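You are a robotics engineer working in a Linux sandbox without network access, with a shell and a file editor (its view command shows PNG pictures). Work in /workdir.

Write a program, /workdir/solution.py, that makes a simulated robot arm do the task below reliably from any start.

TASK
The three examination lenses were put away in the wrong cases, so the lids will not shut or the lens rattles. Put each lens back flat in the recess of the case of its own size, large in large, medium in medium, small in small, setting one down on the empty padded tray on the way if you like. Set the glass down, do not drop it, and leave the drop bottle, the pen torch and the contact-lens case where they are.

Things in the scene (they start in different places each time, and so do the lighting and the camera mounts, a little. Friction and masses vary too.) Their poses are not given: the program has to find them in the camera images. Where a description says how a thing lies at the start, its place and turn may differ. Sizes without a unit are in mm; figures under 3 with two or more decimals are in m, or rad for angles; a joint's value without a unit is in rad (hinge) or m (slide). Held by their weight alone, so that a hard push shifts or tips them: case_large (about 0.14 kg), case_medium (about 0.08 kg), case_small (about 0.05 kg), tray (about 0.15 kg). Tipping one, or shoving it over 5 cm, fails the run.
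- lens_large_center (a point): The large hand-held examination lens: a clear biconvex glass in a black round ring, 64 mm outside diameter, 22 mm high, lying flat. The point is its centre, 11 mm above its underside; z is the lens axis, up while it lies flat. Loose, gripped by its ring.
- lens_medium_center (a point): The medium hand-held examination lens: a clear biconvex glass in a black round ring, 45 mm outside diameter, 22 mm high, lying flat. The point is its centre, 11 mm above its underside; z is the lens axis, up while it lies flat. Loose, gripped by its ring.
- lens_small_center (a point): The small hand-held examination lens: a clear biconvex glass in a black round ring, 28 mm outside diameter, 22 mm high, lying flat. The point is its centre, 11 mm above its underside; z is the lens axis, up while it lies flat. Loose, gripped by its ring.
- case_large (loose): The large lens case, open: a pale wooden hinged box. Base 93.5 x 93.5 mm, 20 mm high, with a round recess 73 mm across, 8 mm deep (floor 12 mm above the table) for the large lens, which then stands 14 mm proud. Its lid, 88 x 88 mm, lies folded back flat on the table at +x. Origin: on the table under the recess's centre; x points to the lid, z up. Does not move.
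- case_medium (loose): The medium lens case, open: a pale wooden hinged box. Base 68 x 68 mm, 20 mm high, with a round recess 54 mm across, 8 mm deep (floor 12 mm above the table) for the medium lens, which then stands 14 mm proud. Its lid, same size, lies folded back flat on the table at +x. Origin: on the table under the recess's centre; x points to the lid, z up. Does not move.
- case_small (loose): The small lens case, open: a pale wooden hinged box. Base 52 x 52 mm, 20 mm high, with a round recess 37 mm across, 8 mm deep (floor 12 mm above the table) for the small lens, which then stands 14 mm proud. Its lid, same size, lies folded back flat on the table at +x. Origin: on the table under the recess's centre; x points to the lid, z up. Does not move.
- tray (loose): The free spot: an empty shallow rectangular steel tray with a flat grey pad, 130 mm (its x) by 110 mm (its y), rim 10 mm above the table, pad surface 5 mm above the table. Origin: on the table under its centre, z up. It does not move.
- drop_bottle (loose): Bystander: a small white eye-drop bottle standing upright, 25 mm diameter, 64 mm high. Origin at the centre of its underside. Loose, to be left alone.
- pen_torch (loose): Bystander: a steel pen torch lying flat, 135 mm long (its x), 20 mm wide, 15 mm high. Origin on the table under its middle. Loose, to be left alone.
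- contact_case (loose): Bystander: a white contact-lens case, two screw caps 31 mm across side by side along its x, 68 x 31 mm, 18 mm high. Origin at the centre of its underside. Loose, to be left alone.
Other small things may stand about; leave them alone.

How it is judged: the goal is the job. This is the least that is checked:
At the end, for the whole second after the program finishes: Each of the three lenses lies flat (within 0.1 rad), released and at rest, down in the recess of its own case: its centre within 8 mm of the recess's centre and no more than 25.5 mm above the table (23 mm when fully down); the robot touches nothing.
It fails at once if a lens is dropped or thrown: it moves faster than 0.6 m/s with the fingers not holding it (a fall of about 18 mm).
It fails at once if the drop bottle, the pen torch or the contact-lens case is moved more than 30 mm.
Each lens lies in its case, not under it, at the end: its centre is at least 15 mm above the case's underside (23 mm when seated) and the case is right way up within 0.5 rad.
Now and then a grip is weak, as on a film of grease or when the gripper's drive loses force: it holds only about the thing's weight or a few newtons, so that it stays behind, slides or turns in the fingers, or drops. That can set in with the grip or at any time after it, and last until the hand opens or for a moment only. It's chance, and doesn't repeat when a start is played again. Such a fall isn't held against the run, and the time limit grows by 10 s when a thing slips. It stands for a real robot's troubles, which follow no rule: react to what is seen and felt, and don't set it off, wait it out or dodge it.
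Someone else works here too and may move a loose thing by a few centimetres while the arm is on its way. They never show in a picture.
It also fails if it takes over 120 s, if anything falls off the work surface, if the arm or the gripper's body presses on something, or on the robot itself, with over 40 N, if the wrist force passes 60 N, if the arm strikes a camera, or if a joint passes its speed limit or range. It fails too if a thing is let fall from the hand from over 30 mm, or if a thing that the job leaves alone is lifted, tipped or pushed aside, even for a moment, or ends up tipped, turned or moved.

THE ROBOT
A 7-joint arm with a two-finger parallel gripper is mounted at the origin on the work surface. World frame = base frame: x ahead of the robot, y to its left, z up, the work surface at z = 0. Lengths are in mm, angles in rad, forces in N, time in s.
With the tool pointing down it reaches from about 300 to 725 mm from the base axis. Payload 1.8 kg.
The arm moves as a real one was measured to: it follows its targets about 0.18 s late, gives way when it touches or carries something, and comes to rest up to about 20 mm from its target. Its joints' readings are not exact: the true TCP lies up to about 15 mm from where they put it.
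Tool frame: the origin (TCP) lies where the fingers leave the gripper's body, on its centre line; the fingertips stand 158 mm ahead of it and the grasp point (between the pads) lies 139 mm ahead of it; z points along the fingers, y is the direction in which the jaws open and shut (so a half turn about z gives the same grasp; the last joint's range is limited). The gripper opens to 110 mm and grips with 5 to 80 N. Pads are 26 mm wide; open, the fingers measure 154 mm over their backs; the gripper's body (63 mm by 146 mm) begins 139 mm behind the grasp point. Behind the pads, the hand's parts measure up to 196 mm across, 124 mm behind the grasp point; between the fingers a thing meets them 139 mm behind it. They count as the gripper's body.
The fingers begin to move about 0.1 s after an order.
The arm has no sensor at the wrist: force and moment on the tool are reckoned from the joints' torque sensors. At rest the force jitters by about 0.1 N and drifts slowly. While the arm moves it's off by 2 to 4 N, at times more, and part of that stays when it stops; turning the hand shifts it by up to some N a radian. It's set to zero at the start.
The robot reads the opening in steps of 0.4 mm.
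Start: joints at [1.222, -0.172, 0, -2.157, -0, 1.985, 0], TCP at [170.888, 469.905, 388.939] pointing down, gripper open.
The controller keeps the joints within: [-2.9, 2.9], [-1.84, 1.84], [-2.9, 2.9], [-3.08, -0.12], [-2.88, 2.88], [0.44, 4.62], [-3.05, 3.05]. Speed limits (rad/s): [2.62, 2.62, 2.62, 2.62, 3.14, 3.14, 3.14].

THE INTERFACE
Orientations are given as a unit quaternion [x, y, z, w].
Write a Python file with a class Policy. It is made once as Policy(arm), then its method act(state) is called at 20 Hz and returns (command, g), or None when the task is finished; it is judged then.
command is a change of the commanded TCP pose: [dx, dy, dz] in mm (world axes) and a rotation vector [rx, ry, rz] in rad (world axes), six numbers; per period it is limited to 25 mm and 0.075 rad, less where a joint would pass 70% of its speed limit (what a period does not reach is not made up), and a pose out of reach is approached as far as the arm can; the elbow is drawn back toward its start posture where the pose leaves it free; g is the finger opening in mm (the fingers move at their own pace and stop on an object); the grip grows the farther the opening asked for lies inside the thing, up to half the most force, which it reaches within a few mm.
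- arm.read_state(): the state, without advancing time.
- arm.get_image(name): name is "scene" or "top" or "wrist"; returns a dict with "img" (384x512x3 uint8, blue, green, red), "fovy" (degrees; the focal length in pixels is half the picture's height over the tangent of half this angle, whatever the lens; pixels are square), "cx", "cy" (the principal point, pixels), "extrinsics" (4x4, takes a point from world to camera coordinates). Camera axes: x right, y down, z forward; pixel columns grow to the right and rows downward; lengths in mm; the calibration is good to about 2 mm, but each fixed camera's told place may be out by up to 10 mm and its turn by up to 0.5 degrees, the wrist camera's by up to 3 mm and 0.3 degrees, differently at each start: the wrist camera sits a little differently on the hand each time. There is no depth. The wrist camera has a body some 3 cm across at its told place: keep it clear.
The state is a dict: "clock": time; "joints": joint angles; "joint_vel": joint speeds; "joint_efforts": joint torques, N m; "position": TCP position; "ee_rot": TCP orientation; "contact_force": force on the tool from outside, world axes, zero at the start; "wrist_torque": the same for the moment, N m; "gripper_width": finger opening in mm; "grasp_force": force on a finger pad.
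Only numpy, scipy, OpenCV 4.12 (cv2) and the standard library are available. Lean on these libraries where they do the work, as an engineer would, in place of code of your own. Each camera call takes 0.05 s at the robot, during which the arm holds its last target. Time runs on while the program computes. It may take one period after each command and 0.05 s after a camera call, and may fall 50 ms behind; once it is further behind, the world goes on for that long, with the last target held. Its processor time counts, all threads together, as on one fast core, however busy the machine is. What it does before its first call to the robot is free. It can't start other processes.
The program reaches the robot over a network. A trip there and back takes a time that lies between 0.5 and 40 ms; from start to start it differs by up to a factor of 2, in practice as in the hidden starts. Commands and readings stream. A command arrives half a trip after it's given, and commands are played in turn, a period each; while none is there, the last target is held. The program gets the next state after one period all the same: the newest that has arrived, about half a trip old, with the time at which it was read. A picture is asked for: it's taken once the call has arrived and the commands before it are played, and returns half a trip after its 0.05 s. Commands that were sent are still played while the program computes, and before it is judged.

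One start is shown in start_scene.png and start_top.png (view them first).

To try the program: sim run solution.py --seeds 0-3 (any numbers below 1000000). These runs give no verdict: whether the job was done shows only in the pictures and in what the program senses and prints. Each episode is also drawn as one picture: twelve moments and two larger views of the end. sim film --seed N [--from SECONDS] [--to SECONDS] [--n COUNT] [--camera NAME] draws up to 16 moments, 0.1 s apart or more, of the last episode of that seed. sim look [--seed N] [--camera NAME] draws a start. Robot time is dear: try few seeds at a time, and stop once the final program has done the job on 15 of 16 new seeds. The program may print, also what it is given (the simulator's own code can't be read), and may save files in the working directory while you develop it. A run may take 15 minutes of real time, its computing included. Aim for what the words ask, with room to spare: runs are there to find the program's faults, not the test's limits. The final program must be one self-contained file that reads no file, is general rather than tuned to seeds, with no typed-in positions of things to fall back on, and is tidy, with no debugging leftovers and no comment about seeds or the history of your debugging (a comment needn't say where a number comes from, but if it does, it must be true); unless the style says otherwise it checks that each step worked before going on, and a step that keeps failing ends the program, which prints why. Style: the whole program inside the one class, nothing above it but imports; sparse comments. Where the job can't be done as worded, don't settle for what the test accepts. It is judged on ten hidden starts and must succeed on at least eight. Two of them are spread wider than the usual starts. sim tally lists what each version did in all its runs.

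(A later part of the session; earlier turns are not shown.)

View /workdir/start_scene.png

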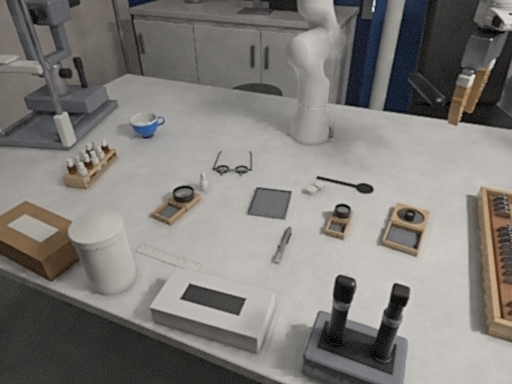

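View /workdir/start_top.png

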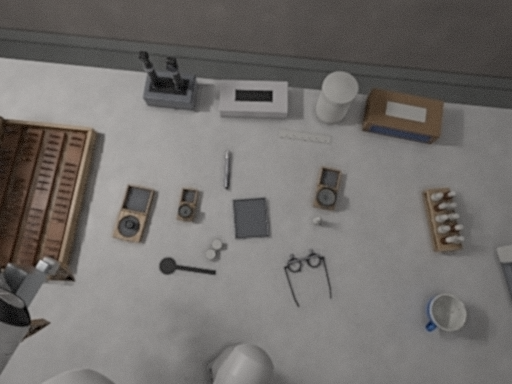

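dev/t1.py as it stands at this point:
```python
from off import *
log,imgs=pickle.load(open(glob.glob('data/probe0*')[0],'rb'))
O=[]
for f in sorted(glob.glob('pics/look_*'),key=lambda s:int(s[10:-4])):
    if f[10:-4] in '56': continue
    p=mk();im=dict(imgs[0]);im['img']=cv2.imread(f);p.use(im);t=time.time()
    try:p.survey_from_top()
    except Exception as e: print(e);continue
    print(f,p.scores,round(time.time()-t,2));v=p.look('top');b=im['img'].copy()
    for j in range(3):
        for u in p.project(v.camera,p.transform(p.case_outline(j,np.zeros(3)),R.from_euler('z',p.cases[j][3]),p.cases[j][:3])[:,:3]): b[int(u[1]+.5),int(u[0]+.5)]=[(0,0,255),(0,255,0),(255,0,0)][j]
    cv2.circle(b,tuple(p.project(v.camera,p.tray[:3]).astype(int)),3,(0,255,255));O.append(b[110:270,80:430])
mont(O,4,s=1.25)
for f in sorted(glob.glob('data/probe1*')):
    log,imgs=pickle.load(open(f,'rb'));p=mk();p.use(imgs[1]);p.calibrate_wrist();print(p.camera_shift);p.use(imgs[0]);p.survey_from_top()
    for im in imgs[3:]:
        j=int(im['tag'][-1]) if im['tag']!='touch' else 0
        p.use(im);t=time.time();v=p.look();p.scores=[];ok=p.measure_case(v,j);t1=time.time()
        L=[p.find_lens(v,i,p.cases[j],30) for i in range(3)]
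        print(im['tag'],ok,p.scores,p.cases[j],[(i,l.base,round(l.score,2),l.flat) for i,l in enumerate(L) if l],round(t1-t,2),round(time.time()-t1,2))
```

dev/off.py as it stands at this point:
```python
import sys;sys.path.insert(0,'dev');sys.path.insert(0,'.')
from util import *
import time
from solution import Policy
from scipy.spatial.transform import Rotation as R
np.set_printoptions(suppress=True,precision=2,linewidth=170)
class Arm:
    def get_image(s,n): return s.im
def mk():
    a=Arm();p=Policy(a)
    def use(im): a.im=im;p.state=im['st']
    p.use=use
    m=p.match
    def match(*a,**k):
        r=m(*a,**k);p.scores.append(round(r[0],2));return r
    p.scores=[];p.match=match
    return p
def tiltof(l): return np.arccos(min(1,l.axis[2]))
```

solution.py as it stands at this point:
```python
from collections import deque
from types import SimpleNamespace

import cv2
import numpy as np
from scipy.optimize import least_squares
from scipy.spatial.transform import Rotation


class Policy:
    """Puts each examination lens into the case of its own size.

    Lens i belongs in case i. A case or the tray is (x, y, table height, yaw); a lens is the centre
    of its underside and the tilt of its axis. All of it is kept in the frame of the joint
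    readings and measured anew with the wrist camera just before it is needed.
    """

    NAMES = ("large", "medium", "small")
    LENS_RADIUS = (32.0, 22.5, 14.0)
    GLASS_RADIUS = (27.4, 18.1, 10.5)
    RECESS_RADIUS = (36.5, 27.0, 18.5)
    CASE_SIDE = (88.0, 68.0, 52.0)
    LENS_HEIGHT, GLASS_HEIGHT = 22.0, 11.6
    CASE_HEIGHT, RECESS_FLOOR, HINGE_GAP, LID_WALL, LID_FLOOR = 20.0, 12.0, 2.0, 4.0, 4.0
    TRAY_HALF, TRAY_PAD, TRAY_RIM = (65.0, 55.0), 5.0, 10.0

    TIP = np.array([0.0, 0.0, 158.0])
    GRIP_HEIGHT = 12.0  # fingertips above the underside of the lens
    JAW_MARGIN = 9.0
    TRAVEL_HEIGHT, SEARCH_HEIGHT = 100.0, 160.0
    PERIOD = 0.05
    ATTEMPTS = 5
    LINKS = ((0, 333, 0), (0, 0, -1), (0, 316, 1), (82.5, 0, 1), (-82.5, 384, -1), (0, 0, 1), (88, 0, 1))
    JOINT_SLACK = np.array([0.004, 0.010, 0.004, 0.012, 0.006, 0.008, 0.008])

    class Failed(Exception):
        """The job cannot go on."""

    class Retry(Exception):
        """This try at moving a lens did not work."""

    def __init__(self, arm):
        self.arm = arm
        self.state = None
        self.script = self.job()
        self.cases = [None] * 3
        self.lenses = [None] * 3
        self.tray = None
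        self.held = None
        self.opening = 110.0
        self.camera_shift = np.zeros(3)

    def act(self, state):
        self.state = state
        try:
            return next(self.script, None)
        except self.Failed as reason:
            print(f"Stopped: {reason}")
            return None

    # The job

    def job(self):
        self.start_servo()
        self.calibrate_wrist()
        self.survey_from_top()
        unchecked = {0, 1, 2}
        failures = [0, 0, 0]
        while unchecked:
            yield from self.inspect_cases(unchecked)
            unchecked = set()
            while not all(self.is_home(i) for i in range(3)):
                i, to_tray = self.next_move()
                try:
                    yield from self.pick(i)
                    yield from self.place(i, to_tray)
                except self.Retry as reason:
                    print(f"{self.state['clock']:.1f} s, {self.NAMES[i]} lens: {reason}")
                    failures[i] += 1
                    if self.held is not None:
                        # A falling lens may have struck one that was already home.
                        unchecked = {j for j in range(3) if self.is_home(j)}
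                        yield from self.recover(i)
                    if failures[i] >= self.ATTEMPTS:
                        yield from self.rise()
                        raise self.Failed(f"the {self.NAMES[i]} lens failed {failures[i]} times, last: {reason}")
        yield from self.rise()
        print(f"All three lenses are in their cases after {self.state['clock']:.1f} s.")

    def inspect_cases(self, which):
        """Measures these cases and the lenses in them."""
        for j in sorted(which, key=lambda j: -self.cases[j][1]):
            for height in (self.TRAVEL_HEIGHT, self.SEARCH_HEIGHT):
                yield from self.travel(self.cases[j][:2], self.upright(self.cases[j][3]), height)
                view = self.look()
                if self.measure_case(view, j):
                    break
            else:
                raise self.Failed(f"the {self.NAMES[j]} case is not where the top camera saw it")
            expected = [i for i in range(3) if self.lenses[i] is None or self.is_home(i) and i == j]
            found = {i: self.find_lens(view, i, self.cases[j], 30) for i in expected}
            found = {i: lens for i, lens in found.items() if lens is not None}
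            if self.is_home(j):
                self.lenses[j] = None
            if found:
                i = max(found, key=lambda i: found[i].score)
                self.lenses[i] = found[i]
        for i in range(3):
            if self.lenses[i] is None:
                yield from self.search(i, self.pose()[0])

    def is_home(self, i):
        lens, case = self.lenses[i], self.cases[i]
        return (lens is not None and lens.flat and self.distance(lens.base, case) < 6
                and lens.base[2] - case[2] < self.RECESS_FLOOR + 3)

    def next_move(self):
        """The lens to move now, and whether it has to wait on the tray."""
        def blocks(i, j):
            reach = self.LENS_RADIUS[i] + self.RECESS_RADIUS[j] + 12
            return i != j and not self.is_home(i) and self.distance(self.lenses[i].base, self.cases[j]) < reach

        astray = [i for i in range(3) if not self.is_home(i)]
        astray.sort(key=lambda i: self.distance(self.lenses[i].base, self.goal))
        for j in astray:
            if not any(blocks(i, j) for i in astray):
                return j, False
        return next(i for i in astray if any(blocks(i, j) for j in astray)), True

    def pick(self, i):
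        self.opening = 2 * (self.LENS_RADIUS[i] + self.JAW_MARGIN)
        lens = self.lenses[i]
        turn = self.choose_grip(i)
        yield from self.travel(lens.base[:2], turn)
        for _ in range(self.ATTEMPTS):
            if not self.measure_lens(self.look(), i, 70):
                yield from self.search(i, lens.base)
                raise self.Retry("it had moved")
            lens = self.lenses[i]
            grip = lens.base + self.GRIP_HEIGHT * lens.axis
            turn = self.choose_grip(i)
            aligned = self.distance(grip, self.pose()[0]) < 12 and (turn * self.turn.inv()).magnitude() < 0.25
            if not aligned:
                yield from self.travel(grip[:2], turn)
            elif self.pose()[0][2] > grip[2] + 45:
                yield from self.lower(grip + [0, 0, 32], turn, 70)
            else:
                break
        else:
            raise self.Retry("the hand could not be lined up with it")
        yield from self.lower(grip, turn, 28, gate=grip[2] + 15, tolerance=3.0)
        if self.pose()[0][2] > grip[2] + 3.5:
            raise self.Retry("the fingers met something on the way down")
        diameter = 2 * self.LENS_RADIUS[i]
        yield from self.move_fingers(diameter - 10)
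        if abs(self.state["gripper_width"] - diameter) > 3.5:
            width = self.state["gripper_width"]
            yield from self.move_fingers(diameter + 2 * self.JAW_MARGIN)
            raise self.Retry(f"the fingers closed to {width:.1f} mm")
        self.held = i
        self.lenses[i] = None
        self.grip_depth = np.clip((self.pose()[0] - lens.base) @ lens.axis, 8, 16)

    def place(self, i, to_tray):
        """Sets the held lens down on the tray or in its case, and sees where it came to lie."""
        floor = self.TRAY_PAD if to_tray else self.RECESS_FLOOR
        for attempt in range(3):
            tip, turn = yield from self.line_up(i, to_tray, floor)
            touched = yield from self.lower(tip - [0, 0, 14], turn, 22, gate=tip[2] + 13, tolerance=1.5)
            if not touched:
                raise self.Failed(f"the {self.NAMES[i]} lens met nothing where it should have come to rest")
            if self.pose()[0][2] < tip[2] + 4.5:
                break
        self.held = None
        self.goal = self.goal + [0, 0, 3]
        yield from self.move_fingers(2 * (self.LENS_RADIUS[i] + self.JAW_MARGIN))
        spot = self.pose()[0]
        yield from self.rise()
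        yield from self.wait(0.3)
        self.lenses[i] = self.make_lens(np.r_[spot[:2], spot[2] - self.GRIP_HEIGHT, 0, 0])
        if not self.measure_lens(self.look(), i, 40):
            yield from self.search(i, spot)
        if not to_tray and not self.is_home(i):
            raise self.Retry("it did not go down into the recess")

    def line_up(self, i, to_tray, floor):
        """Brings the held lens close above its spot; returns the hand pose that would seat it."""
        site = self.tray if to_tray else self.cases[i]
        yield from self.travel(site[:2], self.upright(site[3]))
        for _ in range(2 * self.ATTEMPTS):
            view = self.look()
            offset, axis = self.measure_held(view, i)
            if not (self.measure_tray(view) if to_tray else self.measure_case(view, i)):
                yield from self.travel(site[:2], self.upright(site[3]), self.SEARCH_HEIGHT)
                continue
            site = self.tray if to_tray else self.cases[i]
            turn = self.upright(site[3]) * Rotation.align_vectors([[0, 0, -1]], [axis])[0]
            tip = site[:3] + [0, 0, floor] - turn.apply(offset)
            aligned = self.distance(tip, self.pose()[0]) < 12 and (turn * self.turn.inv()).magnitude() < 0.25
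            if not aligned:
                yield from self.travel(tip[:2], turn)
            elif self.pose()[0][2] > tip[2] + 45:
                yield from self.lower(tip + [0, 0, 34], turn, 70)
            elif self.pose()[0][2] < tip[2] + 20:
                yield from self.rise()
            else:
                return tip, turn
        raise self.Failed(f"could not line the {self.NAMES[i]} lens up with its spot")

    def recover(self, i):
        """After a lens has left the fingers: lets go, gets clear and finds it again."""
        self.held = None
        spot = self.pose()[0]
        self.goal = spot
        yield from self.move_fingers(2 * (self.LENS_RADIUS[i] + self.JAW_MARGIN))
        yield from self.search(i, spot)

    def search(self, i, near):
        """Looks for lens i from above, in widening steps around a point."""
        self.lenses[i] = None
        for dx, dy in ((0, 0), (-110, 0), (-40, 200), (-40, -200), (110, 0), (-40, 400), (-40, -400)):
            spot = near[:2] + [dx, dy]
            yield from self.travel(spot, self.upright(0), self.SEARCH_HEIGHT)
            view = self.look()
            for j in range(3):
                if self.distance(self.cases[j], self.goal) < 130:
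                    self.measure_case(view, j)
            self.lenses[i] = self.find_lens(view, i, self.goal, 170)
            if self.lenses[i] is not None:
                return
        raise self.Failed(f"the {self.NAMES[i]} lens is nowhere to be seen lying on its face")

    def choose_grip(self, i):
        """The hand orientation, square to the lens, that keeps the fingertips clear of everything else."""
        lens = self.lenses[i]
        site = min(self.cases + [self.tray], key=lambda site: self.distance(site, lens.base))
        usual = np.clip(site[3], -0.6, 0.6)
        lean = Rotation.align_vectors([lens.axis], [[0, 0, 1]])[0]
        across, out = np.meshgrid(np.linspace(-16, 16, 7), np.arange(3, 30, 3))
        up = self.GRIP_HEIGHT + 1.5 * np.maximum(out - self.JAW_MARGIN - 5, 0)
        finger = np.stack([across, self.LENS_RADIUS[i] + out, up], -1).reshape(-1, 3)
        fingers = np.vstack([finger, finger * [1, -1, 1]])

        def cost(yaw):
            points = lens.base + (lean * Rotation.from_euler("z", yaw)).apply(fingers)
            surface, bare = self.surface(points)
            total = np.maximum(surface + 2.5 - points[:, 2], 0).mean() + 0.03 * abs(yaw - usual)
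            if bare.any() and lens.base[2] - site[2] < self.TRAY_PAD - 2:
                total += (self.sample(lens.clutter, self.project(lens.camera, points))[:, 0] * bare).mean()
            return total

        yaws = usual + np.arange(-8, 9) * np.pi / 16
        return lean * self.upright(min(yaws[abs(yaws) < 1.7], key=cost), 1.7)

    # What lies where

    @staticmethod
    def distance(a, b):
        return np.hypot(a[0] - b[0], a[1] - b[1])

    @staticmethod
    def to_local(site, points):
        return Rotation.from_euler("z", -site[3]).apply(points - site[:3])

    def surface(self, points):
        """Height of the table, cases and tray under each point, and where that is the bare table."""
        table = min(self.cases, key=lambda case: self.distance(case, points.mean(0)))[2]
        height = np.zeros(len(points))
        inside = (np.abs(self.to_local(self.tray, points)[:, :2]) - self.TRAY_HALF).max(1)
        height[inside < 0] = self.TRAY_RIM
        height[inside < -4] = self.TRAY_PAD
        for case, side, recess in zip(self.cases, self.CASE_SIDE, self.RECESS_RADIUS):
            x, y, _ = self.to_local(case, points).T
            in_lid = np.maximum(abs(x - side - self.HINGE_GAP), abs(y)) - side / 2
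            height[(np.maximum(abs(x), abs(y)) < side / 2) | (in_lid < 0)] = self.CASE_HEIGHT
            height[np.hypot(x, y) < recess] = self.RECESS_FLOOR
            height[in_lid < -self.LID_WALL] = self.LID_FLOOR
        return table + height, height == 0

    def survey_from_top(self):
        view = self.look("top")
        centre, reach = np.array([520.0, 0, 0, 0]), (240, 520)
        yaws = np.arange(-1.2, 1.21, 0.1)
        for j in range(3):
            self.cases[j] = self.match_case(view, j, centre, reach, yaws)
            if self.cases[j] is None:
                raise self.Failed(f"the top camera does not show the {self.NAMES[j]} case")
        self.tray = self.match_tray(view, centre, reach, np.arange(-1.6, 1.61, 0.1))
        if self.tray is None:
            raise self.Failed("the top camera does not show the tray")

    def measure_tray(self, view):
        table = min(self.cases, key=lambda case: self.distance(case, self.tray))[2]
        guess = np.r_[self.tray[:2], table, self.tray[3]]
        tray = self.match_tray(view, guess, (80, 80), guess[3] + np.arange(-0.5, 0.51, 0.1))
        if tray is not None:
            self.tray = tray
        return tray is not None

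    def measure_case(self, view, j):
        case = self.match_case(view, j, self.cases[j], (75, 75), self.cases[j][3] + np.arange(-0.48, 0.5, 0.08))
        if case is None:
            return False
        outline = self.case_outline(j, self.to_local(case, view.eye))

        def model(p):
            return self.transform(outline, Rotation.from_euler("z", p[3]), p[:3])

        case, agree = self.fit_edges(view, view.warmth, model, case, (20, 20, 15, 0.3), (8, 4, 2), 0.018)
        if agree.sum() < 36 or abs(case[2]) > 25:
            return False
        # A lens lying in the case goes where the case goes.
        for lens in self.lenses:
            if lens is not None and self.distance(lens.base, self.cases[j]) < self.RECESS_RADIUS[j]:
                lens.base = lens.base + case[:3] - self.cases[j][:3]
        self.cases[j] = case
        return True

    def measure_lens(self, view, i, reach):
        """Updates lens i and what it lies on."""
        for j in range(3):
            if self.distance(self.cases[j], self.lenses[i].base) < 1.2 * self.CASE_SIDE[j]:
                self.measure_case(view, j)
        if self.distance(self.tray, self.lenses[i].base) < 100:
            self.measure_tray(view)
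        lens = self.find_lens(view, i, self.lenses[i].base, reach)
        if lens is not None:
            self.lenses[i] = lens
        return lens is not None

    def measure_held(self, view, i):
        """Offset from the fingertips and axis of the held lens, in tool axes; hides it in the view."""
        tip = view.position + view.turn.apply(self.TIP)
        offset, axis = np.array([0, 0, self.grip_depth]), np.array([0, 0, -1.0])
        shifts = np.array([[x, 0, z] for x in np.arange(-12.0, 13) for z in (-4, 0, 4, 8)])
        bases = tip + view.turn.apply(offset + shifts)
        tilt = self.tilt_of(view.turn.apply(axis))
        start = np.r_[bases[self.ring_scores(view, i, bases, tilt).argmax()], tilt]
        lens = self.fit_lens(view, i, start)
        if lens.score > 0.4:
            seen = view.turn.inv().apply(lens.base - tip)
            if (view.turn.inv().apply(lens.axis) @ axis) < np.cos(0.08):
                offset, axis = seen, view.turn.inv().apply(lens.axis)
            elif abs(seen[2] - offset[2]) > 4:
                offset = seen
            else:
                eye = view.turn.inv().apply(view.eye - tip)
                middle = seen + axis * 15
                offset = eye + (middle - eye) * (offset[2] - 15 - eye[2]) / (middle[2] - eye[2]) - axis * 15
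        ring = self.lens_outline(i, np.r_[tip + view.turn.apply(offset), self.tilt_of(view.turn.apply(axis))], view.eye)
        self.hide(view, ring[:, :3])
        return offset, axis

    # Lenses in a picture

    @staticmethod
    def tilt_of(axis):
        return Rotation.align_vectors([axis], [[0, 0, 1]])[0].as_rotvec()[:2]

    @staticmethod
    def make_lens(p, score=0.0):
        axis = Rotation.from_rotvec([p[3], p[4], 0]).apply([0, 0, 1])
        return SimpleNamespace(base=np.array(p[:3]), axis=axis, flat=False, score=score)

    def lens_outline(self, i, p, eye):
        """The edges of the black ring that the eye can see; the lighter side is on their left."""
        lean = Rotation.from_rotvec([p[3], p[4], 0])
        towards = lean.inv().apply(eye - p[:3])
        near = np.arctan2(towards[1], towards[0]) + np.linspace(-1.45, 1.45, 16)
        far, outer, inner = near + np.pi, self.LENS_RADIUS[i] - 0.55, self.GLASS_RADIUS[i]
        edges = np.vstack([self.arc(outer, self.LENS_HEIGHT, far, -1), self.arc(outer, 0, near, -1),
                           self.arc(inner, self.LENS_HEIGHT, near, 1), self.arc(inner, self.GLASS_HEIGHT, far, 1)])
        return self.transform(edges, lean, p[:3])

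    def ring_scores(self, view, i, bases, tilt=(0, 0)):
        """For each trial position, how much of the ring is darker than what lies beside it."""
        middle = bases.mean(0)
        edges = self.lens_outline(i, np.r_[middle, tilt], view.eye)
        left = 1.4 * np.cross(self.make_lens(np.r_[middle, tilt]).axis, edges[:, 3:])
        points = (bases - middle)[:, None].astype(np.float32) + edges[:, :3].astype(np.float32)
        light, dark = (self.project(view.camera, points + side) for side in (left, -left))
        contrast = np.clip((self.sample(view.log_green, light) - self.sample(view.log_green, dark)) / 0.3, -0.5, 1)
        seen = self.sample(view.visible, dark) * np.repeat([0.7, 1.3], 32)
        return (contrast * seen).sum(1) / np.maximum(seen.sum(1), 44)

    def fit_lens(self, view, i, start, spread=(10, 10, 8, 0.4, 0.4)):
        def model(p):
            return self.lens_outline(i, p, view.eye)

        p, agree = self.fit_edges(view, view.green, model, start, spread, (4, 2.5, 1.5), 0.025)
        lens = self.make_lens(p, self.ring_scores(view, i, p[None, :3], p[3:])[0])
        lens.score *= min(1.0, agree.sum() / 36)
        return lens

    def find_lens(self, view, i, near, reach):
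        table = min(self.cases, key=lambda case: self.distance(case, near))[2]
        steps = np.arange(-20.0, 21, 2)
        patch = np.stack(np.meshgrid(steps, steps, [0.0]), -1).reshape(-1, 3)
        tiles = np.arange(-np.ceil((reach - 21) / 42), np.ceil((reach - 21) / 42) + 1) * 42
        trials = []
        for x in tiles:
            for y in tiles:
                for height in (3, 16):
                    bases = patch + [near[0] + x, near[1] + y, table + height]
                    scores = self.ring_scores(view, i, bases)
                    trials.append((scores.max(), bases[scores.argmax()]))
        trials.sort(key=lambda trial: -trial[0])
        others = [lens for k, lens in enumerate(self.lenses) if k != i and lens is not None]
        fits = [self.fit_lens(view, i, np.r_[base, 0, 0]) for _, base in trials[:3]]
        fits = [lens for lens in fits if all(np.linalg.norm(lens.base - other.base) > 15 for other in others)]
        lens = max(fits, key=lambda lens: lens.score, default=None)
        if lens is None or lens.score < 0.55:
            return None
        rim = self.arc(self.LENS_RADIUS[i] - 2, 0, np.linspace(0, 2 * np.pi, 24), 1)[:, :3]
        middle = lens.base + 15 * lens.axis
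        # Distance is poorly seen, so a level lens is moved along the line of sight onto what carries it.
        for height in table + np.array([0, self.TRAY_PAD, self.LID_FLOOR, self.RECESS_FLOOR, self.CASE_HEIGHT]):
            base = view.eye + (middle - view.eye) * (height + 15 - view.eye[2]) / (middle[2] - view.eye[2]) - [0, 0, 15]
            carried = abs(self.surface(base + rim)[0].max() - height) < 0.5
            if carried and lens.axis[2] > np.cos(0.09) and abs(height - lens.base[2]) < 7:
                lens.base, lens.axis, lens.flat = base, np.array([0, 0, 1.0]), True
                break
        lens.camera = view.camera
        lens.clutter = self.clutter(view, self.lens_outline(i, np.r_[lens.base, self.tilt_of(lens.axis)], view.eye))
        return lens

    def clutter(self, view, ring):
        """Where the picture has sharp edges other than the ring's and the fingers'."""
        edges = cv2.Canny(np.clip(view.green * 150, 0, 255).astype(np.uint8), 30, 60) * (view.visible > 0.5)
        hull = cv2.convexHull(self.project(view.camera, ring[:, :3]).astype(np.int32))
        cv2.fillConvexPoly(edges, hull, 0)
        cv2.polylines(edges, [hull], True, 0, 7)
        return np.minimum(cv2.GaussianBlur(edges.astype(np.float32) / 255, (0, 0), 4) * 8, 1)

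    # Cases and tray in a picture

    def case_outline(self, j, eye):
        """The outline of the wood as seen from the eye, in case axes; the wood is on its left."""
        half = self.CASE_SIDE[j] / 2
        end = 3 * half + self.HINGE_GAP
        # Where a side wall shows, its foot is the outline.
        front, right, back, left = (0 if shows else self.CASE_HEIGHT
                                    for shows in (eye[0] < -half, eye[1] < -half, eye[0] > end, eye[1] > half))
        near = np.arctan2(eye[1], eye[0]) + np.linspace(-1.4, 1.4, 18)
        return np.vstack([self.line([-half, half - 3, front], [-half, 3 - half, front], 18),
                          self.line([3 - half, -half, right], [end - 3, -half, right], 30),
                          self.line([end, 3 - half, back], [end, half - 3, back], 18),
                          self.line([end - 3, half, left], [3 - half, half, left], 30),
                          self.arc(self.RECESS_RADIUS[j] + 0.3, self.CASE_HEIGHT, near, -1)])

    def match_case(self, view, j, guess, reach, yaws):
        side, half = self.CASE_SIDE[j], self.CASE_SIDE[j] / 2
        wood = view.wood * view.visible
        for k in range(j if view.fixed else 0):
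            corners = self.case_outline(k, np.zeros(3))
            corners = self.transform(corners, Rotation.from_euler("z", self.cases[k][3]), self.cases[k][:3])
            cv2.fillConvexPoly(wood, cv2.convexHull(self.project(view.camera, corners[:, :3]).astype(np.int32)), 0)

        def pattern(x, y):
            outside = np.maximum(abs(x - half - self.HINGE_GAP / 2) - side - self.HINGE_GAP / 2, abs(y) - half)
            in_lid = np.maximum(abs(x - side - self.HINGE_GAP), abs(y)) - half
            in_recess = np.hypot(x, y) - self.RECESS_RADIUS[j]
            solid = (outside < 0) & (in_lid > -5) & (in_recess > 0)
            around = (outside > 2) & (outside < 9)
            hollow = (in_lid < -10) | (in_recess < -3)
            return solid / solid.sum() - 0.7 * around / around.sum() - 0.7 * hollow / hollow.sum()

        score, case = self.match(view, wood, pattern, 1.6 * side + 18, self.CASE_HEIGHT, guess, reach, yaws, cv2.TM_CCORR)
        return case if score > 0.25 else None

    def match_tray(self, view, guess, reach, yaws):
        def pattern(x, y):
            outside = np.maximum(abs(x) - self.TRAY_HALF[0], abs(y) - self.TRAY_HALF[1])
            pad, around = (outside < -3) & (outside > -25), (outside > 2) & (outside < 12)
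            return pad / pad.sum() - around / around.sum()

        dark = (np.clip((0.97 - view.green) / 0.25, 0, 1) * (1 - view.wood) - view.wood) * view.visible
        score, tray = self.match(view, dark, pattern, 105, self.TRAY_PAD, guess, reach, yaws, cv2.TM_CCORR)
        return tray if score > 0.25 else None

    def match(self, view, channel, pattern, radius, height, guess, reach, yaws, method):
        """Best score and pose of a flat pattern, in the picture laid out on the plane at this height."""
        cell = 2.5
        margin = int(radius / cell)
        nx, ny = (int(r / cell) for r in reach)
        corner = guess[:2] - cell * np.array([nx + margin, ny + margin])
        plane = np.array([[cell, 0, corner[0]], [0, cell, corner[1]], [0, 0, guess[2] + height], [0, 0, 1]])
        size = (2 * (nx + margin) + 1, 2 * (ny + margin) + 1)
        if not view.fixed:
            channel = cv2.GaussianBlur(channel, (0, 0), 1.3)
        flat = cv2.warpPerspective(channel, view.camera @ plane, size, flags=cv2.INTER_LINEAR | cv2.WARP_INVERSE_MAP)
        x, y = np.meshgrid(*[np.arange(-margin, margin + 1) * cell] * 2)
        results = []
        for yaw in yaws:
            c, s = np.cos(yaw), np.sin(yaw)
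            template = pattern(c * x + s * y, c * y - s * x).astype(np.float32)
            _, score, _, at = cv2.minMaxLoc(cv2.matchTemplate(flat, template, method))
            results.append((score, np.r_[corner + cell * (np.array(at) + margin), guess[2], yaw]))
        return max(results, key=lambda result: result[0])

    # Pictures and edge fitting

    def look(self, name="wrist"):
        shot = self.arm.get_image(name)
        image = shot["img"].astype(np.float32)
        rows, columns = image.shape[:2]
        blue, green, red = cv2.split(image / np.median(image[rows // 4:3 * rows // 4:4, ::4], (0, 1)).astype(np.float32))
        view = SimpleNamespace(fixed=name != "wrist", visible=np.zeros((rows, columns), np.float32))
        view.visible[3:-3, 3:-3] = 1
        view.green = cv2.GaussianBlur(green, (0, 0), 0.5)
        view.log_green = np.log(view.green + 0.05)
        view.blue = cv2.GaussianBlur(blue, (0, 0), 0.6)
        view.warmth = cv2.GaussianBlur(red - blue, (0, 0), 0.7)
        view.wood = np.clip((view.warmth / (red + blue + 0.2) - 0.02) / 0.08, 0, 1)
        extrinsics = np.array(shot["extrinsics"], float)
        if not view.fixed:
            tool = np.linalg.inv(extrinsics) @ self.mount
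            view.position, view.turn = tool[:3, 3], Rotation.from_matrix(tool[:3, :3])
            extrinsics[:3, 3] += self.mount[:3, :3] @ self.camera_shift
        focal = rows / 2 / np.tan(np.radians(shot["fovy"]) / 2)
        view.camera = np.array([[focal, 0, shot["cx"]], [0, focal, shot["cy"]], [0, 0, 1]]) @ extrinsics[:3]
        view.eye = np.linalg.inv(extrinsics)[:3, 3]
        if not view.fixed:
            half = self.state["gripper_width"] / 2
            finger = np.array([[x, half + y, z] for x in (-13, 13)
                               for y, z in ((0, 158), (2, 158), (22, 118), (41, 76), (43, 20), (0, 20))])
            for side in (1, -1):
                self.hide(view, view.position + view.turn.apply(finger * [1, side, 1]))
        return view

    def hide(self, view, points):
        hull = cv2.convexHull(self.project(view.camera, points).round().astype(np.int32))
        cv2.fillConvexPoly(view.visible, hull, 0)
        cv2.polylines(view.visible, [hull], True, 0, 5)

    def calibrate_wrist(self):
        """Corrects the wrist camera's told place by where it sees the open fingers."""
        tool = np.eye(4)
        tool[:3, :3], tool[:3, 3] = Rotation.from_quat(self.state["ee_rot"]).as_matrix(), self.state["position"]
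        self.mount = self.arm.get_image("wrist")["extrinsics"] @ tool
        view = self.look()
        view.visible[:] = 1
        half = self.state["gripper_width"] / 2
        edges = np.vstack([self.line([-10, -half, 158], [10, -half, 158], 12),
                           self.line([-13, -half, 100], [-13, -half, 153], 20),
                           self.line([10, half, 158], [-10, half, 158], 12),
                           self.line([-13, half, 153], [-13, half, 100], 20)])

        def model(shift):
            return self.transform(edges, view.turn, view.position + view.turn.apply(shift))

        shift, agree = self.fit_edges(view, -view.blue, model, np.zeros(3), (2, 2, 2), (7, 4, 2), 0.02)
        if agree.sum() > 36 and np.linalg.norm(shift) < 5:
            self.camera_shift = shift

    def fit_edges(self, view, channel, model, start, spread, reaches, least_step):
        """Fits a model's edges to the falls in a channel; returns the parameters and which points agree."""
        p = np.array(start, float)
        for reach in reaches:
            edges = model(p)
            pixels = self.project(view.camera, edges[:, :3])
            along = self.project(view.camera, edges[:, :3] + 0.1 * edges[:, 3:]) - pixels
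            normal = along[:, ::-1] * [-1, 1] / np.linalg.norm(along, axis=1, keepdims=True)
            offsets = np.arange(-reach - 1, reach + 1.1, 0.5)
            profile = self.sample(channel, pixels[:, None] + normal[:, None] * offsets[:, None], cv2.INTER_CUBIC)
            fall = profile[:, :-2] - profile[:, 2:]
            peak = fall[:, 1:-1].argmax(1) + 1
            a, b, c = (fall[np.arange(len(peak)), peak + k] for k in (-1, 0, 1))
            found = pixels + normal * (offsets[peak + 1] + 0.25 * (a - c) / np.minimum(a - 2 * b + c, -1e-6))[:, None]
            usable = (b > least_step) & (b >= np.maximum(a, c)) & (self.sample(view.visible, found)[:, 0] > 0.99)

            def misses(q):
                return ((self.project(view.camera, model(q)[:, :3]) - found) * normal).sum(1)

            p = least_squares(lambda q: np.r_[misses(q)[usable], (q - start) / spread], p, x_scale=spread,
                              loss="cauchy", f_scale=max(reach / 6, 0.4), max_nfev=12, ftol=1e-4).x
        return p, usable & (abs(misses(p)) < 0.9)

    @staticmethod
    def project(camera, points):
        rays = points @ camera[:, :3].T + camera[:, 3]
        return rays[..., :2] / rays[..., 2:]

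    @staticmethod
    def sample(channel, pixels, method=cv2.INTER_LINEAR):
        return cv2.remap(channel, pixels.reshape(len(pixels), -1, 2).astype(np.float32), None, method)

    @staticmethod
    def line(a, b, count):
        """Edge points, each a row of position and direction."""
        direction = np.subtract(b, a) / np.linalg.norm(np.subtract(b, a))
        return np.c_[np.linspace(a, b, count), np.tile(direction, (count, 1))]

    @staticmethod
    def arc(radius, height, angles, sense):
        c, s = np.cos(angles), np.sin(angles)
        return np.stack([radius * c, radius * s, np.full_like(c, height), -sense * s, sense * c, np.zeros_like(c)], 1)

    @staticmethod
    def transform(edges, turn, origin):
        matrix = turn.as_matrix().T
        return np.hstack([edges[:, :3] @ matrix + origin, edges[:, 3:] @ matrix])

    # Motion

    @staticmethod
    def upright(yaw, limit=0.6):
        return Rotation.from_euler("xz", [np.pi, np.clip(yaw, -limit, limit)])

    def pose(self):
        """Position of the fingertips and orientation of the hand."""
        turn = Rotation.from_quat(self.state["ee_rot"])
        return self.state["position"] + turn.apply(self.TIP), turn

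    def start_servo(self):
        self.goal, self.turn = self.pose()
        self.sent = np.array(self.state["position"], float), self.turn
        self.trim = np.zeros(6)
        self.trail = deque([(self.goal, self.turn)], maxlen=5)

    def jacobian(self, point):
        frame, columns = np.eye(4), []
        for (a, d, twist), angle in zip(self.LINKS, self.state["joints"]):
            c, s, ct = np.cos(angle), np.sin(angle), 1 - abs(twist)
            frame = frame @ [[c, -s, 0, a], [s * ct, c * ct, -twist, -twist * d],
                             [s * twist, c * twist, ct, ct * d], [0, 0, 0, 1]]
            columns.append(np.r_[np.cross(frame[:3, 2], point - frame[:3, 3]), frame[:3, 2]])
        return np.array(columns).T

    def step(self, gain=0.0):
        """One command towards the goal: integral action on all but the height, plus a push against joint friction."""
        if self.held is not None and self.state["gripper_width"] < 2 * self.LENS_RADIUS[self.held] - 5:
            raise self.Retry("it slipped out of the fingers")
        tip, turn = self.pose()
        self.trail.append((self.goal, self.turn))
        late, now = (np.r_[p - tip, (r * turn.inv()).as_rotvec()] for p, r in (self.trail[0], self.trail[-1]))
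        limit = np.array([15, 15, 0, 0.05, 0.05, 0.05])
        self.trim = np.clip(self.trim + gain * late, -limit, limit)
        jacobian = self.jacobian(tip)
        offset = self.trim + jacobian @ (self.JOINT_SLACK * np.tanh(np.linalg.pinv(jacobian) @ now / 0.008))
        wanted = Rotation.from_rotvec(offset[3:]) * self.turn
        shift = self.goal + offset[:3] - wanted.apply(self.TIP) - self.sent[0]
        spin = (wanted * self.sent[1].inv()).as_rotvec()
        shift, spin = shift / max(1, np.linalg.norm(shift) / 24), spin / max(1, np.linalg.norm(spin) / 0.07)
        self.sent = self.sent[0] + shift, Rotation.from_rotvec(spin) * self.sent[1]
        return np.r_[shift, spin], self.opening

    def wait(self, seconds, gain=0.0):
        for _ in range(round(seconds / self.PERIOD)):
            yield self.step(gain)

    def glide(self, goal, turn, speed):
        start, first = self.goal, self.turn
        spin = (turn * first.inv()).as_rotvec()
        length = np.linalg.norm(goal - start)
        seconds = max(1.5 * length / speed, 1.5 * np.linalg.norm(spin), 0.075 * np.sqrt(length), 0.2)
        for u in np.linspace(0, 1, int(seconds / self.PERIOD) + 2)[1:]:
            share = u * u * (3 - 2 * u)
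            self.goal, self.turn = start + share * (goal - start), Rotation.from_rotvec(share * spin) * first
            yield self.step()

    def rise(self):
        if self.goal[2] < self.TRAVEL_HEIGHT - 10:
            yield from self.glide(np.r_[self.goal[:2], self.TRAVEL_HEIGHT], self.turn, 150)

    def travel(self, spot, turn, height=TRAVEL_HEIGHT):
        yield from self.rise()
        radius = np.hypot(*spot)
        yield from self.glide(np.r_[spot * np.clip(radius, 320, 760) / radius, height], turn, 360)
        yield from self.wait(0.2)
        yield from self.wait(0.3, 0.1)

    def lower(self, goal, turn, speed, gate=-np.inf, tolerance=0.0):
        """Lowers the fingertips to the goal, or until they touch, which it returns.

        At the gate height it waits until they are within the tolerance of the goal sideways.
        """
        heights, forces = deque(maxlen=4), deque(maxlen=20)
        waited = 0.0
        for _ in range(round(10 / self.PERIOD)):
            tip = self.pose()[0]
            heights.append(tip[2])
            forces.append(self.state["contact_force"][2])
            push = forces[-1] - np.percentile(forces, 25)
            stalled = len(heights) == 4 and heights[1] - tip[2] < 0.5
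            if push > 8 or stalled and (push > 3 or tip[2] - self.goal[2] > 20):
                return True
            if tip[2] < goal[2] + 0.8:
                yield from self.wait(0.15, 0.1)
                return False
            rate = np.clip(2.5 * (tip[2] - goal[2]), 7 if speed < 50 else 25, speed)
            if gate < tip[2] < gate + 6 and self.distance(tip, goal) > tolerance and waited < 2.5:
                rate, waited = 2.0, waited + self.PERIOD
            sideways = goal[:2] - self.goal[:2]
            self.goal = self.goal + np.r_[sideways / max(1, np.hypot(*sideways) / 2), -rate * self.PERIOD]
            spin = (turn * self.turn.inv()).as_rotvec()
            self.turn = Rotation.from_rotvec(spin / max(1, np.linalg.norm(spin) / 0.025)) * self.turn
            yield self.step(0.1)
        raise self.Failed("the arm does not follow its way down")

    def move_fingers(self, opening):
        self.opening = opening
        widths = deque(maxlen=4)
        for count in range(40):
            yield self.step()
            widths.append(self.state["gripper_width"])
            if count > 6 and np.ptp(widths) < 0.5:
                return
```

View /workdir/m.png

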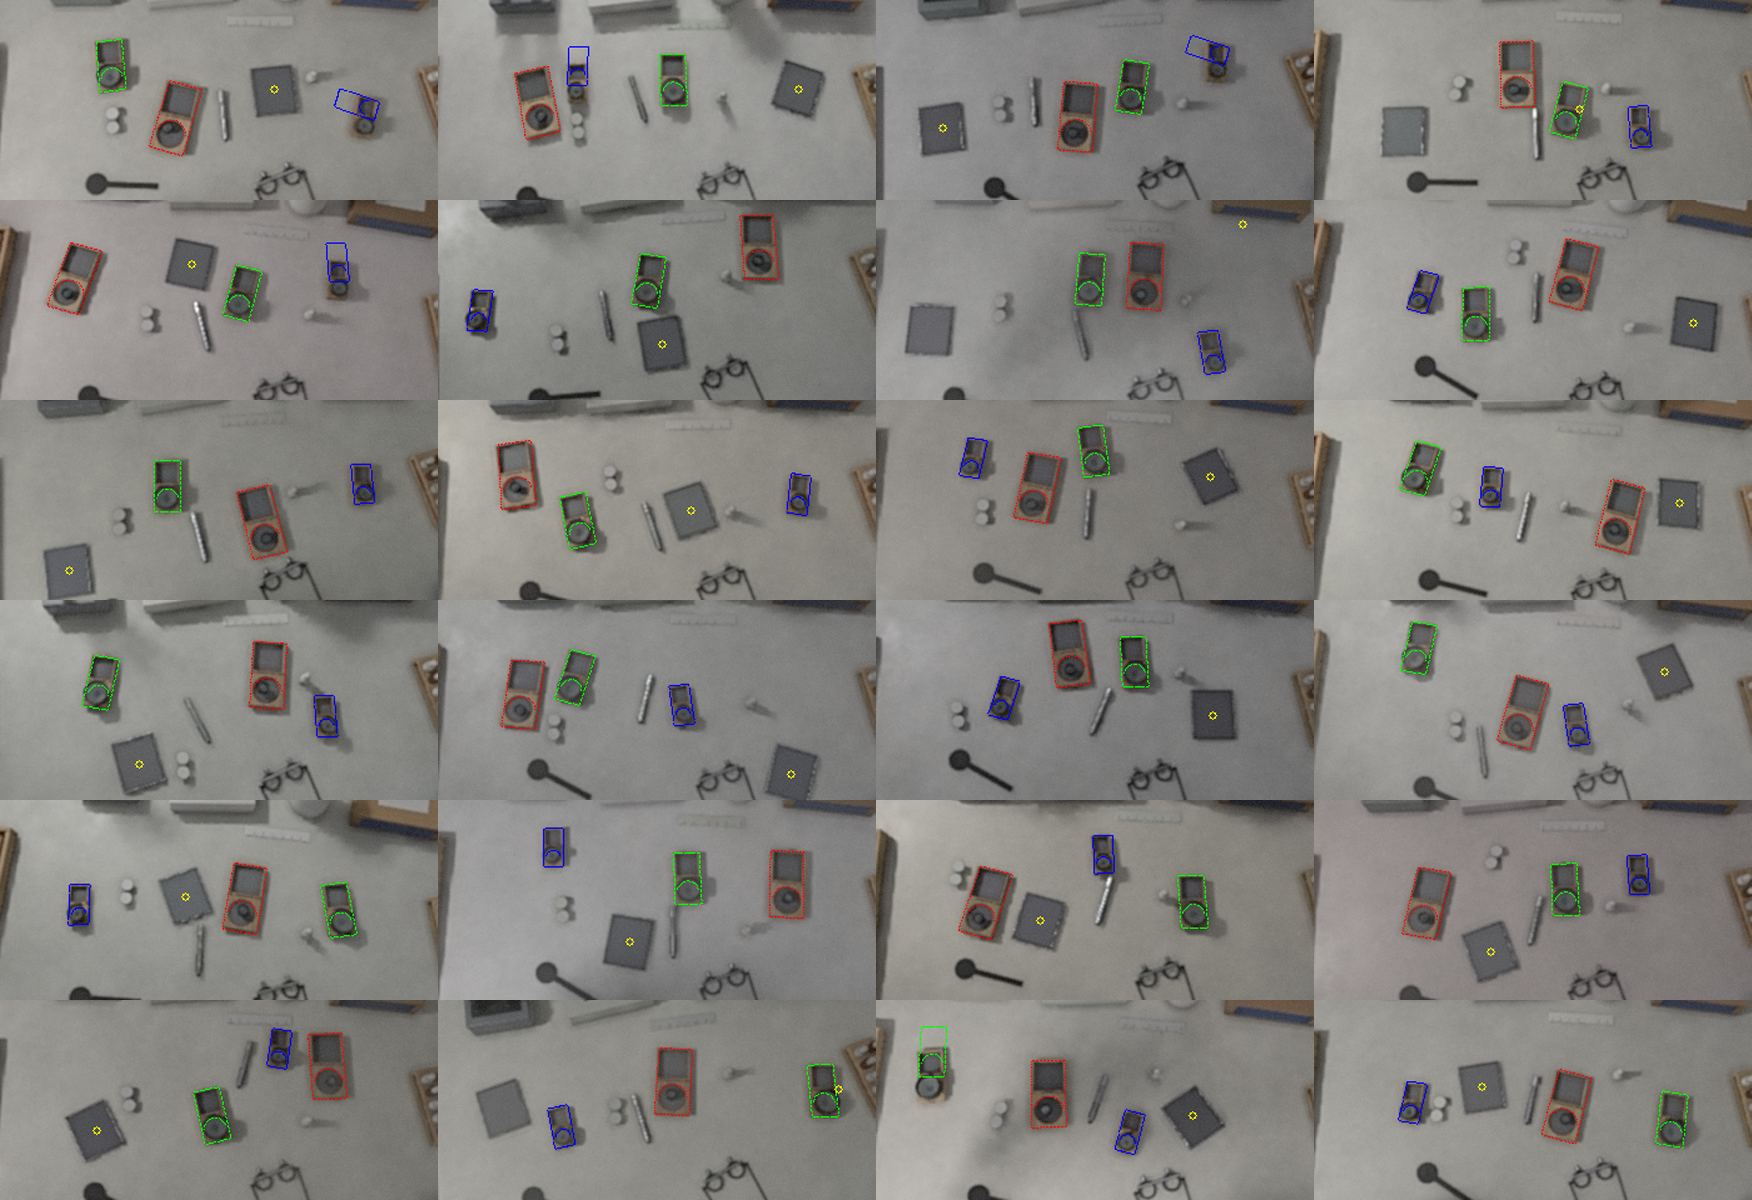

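```bash
cd /workdir; cat > dev/ed1.py <<'E'
s=open('solution.py').read()
a=s.index("    def match_case(");b=s.index("    # Pictures and edge fitting")
s=s[:a]+'''    def match_case(self, view, j, guess, reach, yaws):
        side, half = self.CASE_SIDE[j], self.CASE_SIDE[j] / 2

        def wood(x, y):
            outside = np.maximum(abs(x - half - self.HINGE_GAP / 2) - side - self.HINGE_GAP / 2, abs(y) - half)
            in_lid = np.maximum(abs(x - side - self.HINGE_GAP), abs(y)) - half + self.LID_WALL + 2
            in_recess = np.hypot(x, y) - self.RECESS_RADIUS[j]
            return np.minimum(-outside, np.minimum(in_lid, in_recess))

        return self.match(view, view.warmth, 0.006, wood, 1.6 * side + 14, self.CASE_HEIGHT, guess, reach, yaws)

    def match_tray(self, view, guess, reach, yaws):
        def pad(x, y):
            return np.minimum(self.TRAY_HALF[0] - 3 - abs(x), self.TRAY_HALF[1] - 3 - abs(y))

        return self.match(view, -view.log_green, 0.015, pad, 100, self.TRAY_PAD, guess, reach, yaws, blur=1.8)

    def match(self, view, channel, faint, shape, radius, height, guess, reach, yaws, blur=0.8):
        """Pose of a flat shape (a function that is positive inside it) in which the channel is high.

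        The picture is laid out on the plane at this height and the directions of its edges are compared.
        """
        def slopes(image):
            image = cv2.GaussianBlur(image.astype(np.float32), (0, 0), blur)
            return np.dstack(np.gradient(image))

        cell = 2.5
        margin = int(radius / cell)
        nx, ny = (int(r / cell) + margin for r in reach)
        corner = guess[:2] - cell * np.array([nx, ny])
        plane = np.array([[cell, 0, corner[0]], [0, cell, corner[1]], [0, 0, guess[2] + height], [0, 0, 1]])
        layers = np.dstack([channel if view.fixed else cv2.GaussianBlur(channel, (0, 0), 1.5), view.visible])
        flat = cv2.warpPerspective(layers, view.camera @ plane, (2 * nx + 1, 2 * ny + 1),
                                   flags=cv2.INTER_LINEAR | cv2.WARP_INVERSE_MAP)
        field = slopes(flat[..., 0])
        field *= cv2.erode(flat[..., 1], None)[..., None] / np.hypot(np.linalg.norm(field, axis=2, keepdims=True), faint)
        x, y = np.meshgrid(*[np.arange(-margin, margin + 1) * cell] * 2)
        results = []
        for yaw in yaws:
            c, s = np.cos(yaw), np.sin(yaw)
            template = slopes(np.clip(shape(c * x + s * y, c * y - s * x) / cell, -0.5, 0.5))
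            template /= np.linalg.norm(template, axis=2).sum()
            _, score, _, at = cv2.minMaxLoc(cv2.matchTemplate(field, template, cv2.TM_CCORR))
            results.append((score, np.r_[corner + cell * (np.array(at) + margin), guess[2], yaw]))
        score, pose = max(results, key=lambda result: result[0])
        return pose if score > 0.4 else None

'''+s[b:]
s=s.replace('''        view.wood = np.clip((view.warmth / (red + blue + 0.2) - 0.02) / 0.08, 0, 1)\n''','')
s=s.replace('''        half = self.CASE_SIDE[j] / 2
        end = 3 * half + self.HINGE_GAP
''','''        half = self.CASE_SIDE[j] / 2 + 0.2  # colour bleeds a little past the wood
        end = half + self.HINGE_GAP + self.CASE_SIDE[j]
''').replace("self.RECESS_RADIUS[j] + 0.3, self.CASE","self.RECESS_RADIUS[j] + 0.1, self.CASE")
open('solution.py','w').write(s)
s=open('dev/off.py').read()
a=s.index("    m=p.match");b=s.index("    return p\n")
s=s[:a]+"    p.scores=[]\n"+s[b:]
s=s.replace("from solution import Policy","""src=open('solution.py').read().replace("        return pose if score >","        self.scores.append(round(score,2))\\n        return pose if score >")
exec(src)""")
open('dev/off.py','w').write(s)
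E
python3 dev/ed1.py; python3 dev/t1.py
```

View /workdir/m.png

```text
pics/look_1.png [0.83, 0.74, 0.74, 0.77] 1.39
pics/look_2.png [0.82, 0.72, 0.74, 0.75] 1.37
pics/look_3.png [0.84, 0.77, 0.72, 0.77] 1.34
pics/look_4.png [0.85, 0.77, 0.79, 0.74] 1.41
pics/look_7.png [0.8, 0.75, 0.7, 0.74] 1.4
pics/look_8.png [0.83, 0.73, 0.74, 0.69] 1.37
pics/look_9.png [0.85, 0.72, 0.77, 0.74] 1.41
pics/look_10.png [0.84, 0.77, 0.76, 0.74] 1.39
pics/look_11.png [0.87, 0.74, 0.73, 0.75] 1.38
pics/look_12.png [0.83, 0.76, 0.73, 0.74] 1.4
pics/look_13.png [0.83, 0.73, 0.71, 0.82] 1.43
pics/look_14.png [0.84, 0.75, 0.76, 0.85] 1.28
pics/look_15.png [0.86, 0.72, 0.75, 0.75] 1.35
pics/look_16.png [0.83, 0.7, 0.76, 0.87] 1.56
pics/look_17.png [0.84, 0.73, 0.74, 0.79] 1.37
pics/look_18.png [0.82, 0.67, 0.74, 0.79] 1.33
pics/look_19.png [0.85, 0.75, 0.71, 0.77] 1.32
pics/look_20.png [0.86, 0.74, 0.71, 0.71] 1.41
pics/look_21.png [0.83, 0.72, 0.72, 0.77] 1.49
pics/look_22.png [0.83, 0.73, 0.74, 0.74] 1.56
pics/look_23.png [0.82, 0.75, 0.7, 0.87] 1.5
pics/look_24.png [0.83, 0.7, 0.72, 0.78] 1.29
pics/look_25.png [0.84, 0.69, 0.76, 0.89] 1.32
pics/look_26.png [0.81, 0.74, 0.76, 0.78] 1.5
[ 0.49 -2.15 -1.14]
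settle2 True [0.79] [587.56 185.08   4.46   0.01] [(1, array([586.85, 186.31,  24.46]), np.float64(0.97), True)] 0.06 0.46
down2 True [0.76] [586.71 186.18   2.42   0.02] [(1, array([585.58, 187.45,  22.42]), np.float64(0.98), True)] 0.05 0.42
nudge2 True [0.66] [586.68 186.18   2.61   0.01] [(1, array([585.75, 187.41,  22.61]), np.float64(0.96), True)] 0.05 0.41
settle1 True [0.77] [575.89 -68.77   3.88  -0.05] [(0, array([574.1 , -68.82,  23.88]), np.float64(0.94), True)] 0.06 0.42
down1 True [0.76] [575.66 -67.54   3.09  -0.05] [(0, array([573.9 , -67.51,  23.09]), np.float64(0.94), True)] 0.06 0.43
nudge1 True [0.76] [575.69 -67.65   2.68  -0.05] [(0, array([573.76, -67.6 ,  22.68]), np.float64(0.95), True)] 0.06 0.48
settle0 True [0.88] [525.2  285.94   4.45   0.22] [(2, array([526.4 , 280.9 ,  16.45]), np.float64(0.73), True)] 0.07 0.47
down0 True [0.75] [522.89 286.44   2.93   0.22] [(2, array([525.29, 281.69,  14.93]), np.float64(0.75), True)] 0.08 0.49
nudge0 True [0.76] [523.56 286.51   2.94   0.22] [(2, array([525.22, 281.62,  14.94]), np.float64(0.76), True)] 0.07 0.49
touch True [0.7] [521.78 286.64   2.72   0.22] [(2, array([524.74, 281.96,  14.72]), np.float64(0.73), True)] 0.08 0.48
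[-0.16  0.35  0.28]
settle2 True [0.75] [ 589.05 -365.35    4.7    -0.18] [(1, array([ 589.11, -364.4 ,   24.7 ]), np.float64(0.95), True)] 0.05 0.4
down2 True [0.74] [ 589.41 -363.9     2.87   -0.19] [(1, array([ 589.08, -362.95,   22.87]), np.float64(0.96), True)] 0.05 0.38
nudge2 True [0.68] [ 589.41 -363.85    2.84   -0.19] [(1, array([ 589.06, -363.06,   22.84]), np.float64(0.97), True)] 0.05 0.42
settle1 True [0.72] [ 540.29 -126.29    4.49   -0.23] [(0, array([ 539.35, -126.51,   24.49]), np.float64(0.96), True)] 0.05 0.4
down1 True [0.76] [ 540.02 -124.78    3.49   -0.23] [(0, array([ 539.11, -124.84,   23.49]), np.float64(0.96), True)] 0.05 0.4
nudge1 True [0.72] [ 540.12 -125.      3.23   -0.23] [(0, array([ 539.02, -124.92,   23.23]), np.float64(0.95), True)] 0.05 0.42
settle0 True [0.95] [467.16  30.79   4.53  -0.21] [(2, array([466.89,  35.89,  16.53]), np.float64(0.93), True)] 0.08 0.48
down0 True [0.95] [466.93  32.08   4.54  -0.21] [(0, array([470.68,  29.33,  28.09]), np.float64(0.67), False), (2, array([466.7 ,  37.26,  16.54]), np.float64(0.97), True)] 0.06 0.48
nudge0 True [0.89] [466.81  32.06   3.76  -0.21] [(2, array([466.6 ,  37.23,  15.76]), np.float64(0.98), True)] 0.07 0.45
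touch True [0.75] [468.01  33.59   3.39  -0.22] [(2, array([467.75,  38.91,  15.39]), np.float64(0.97), True)] 0.07 0.41
```

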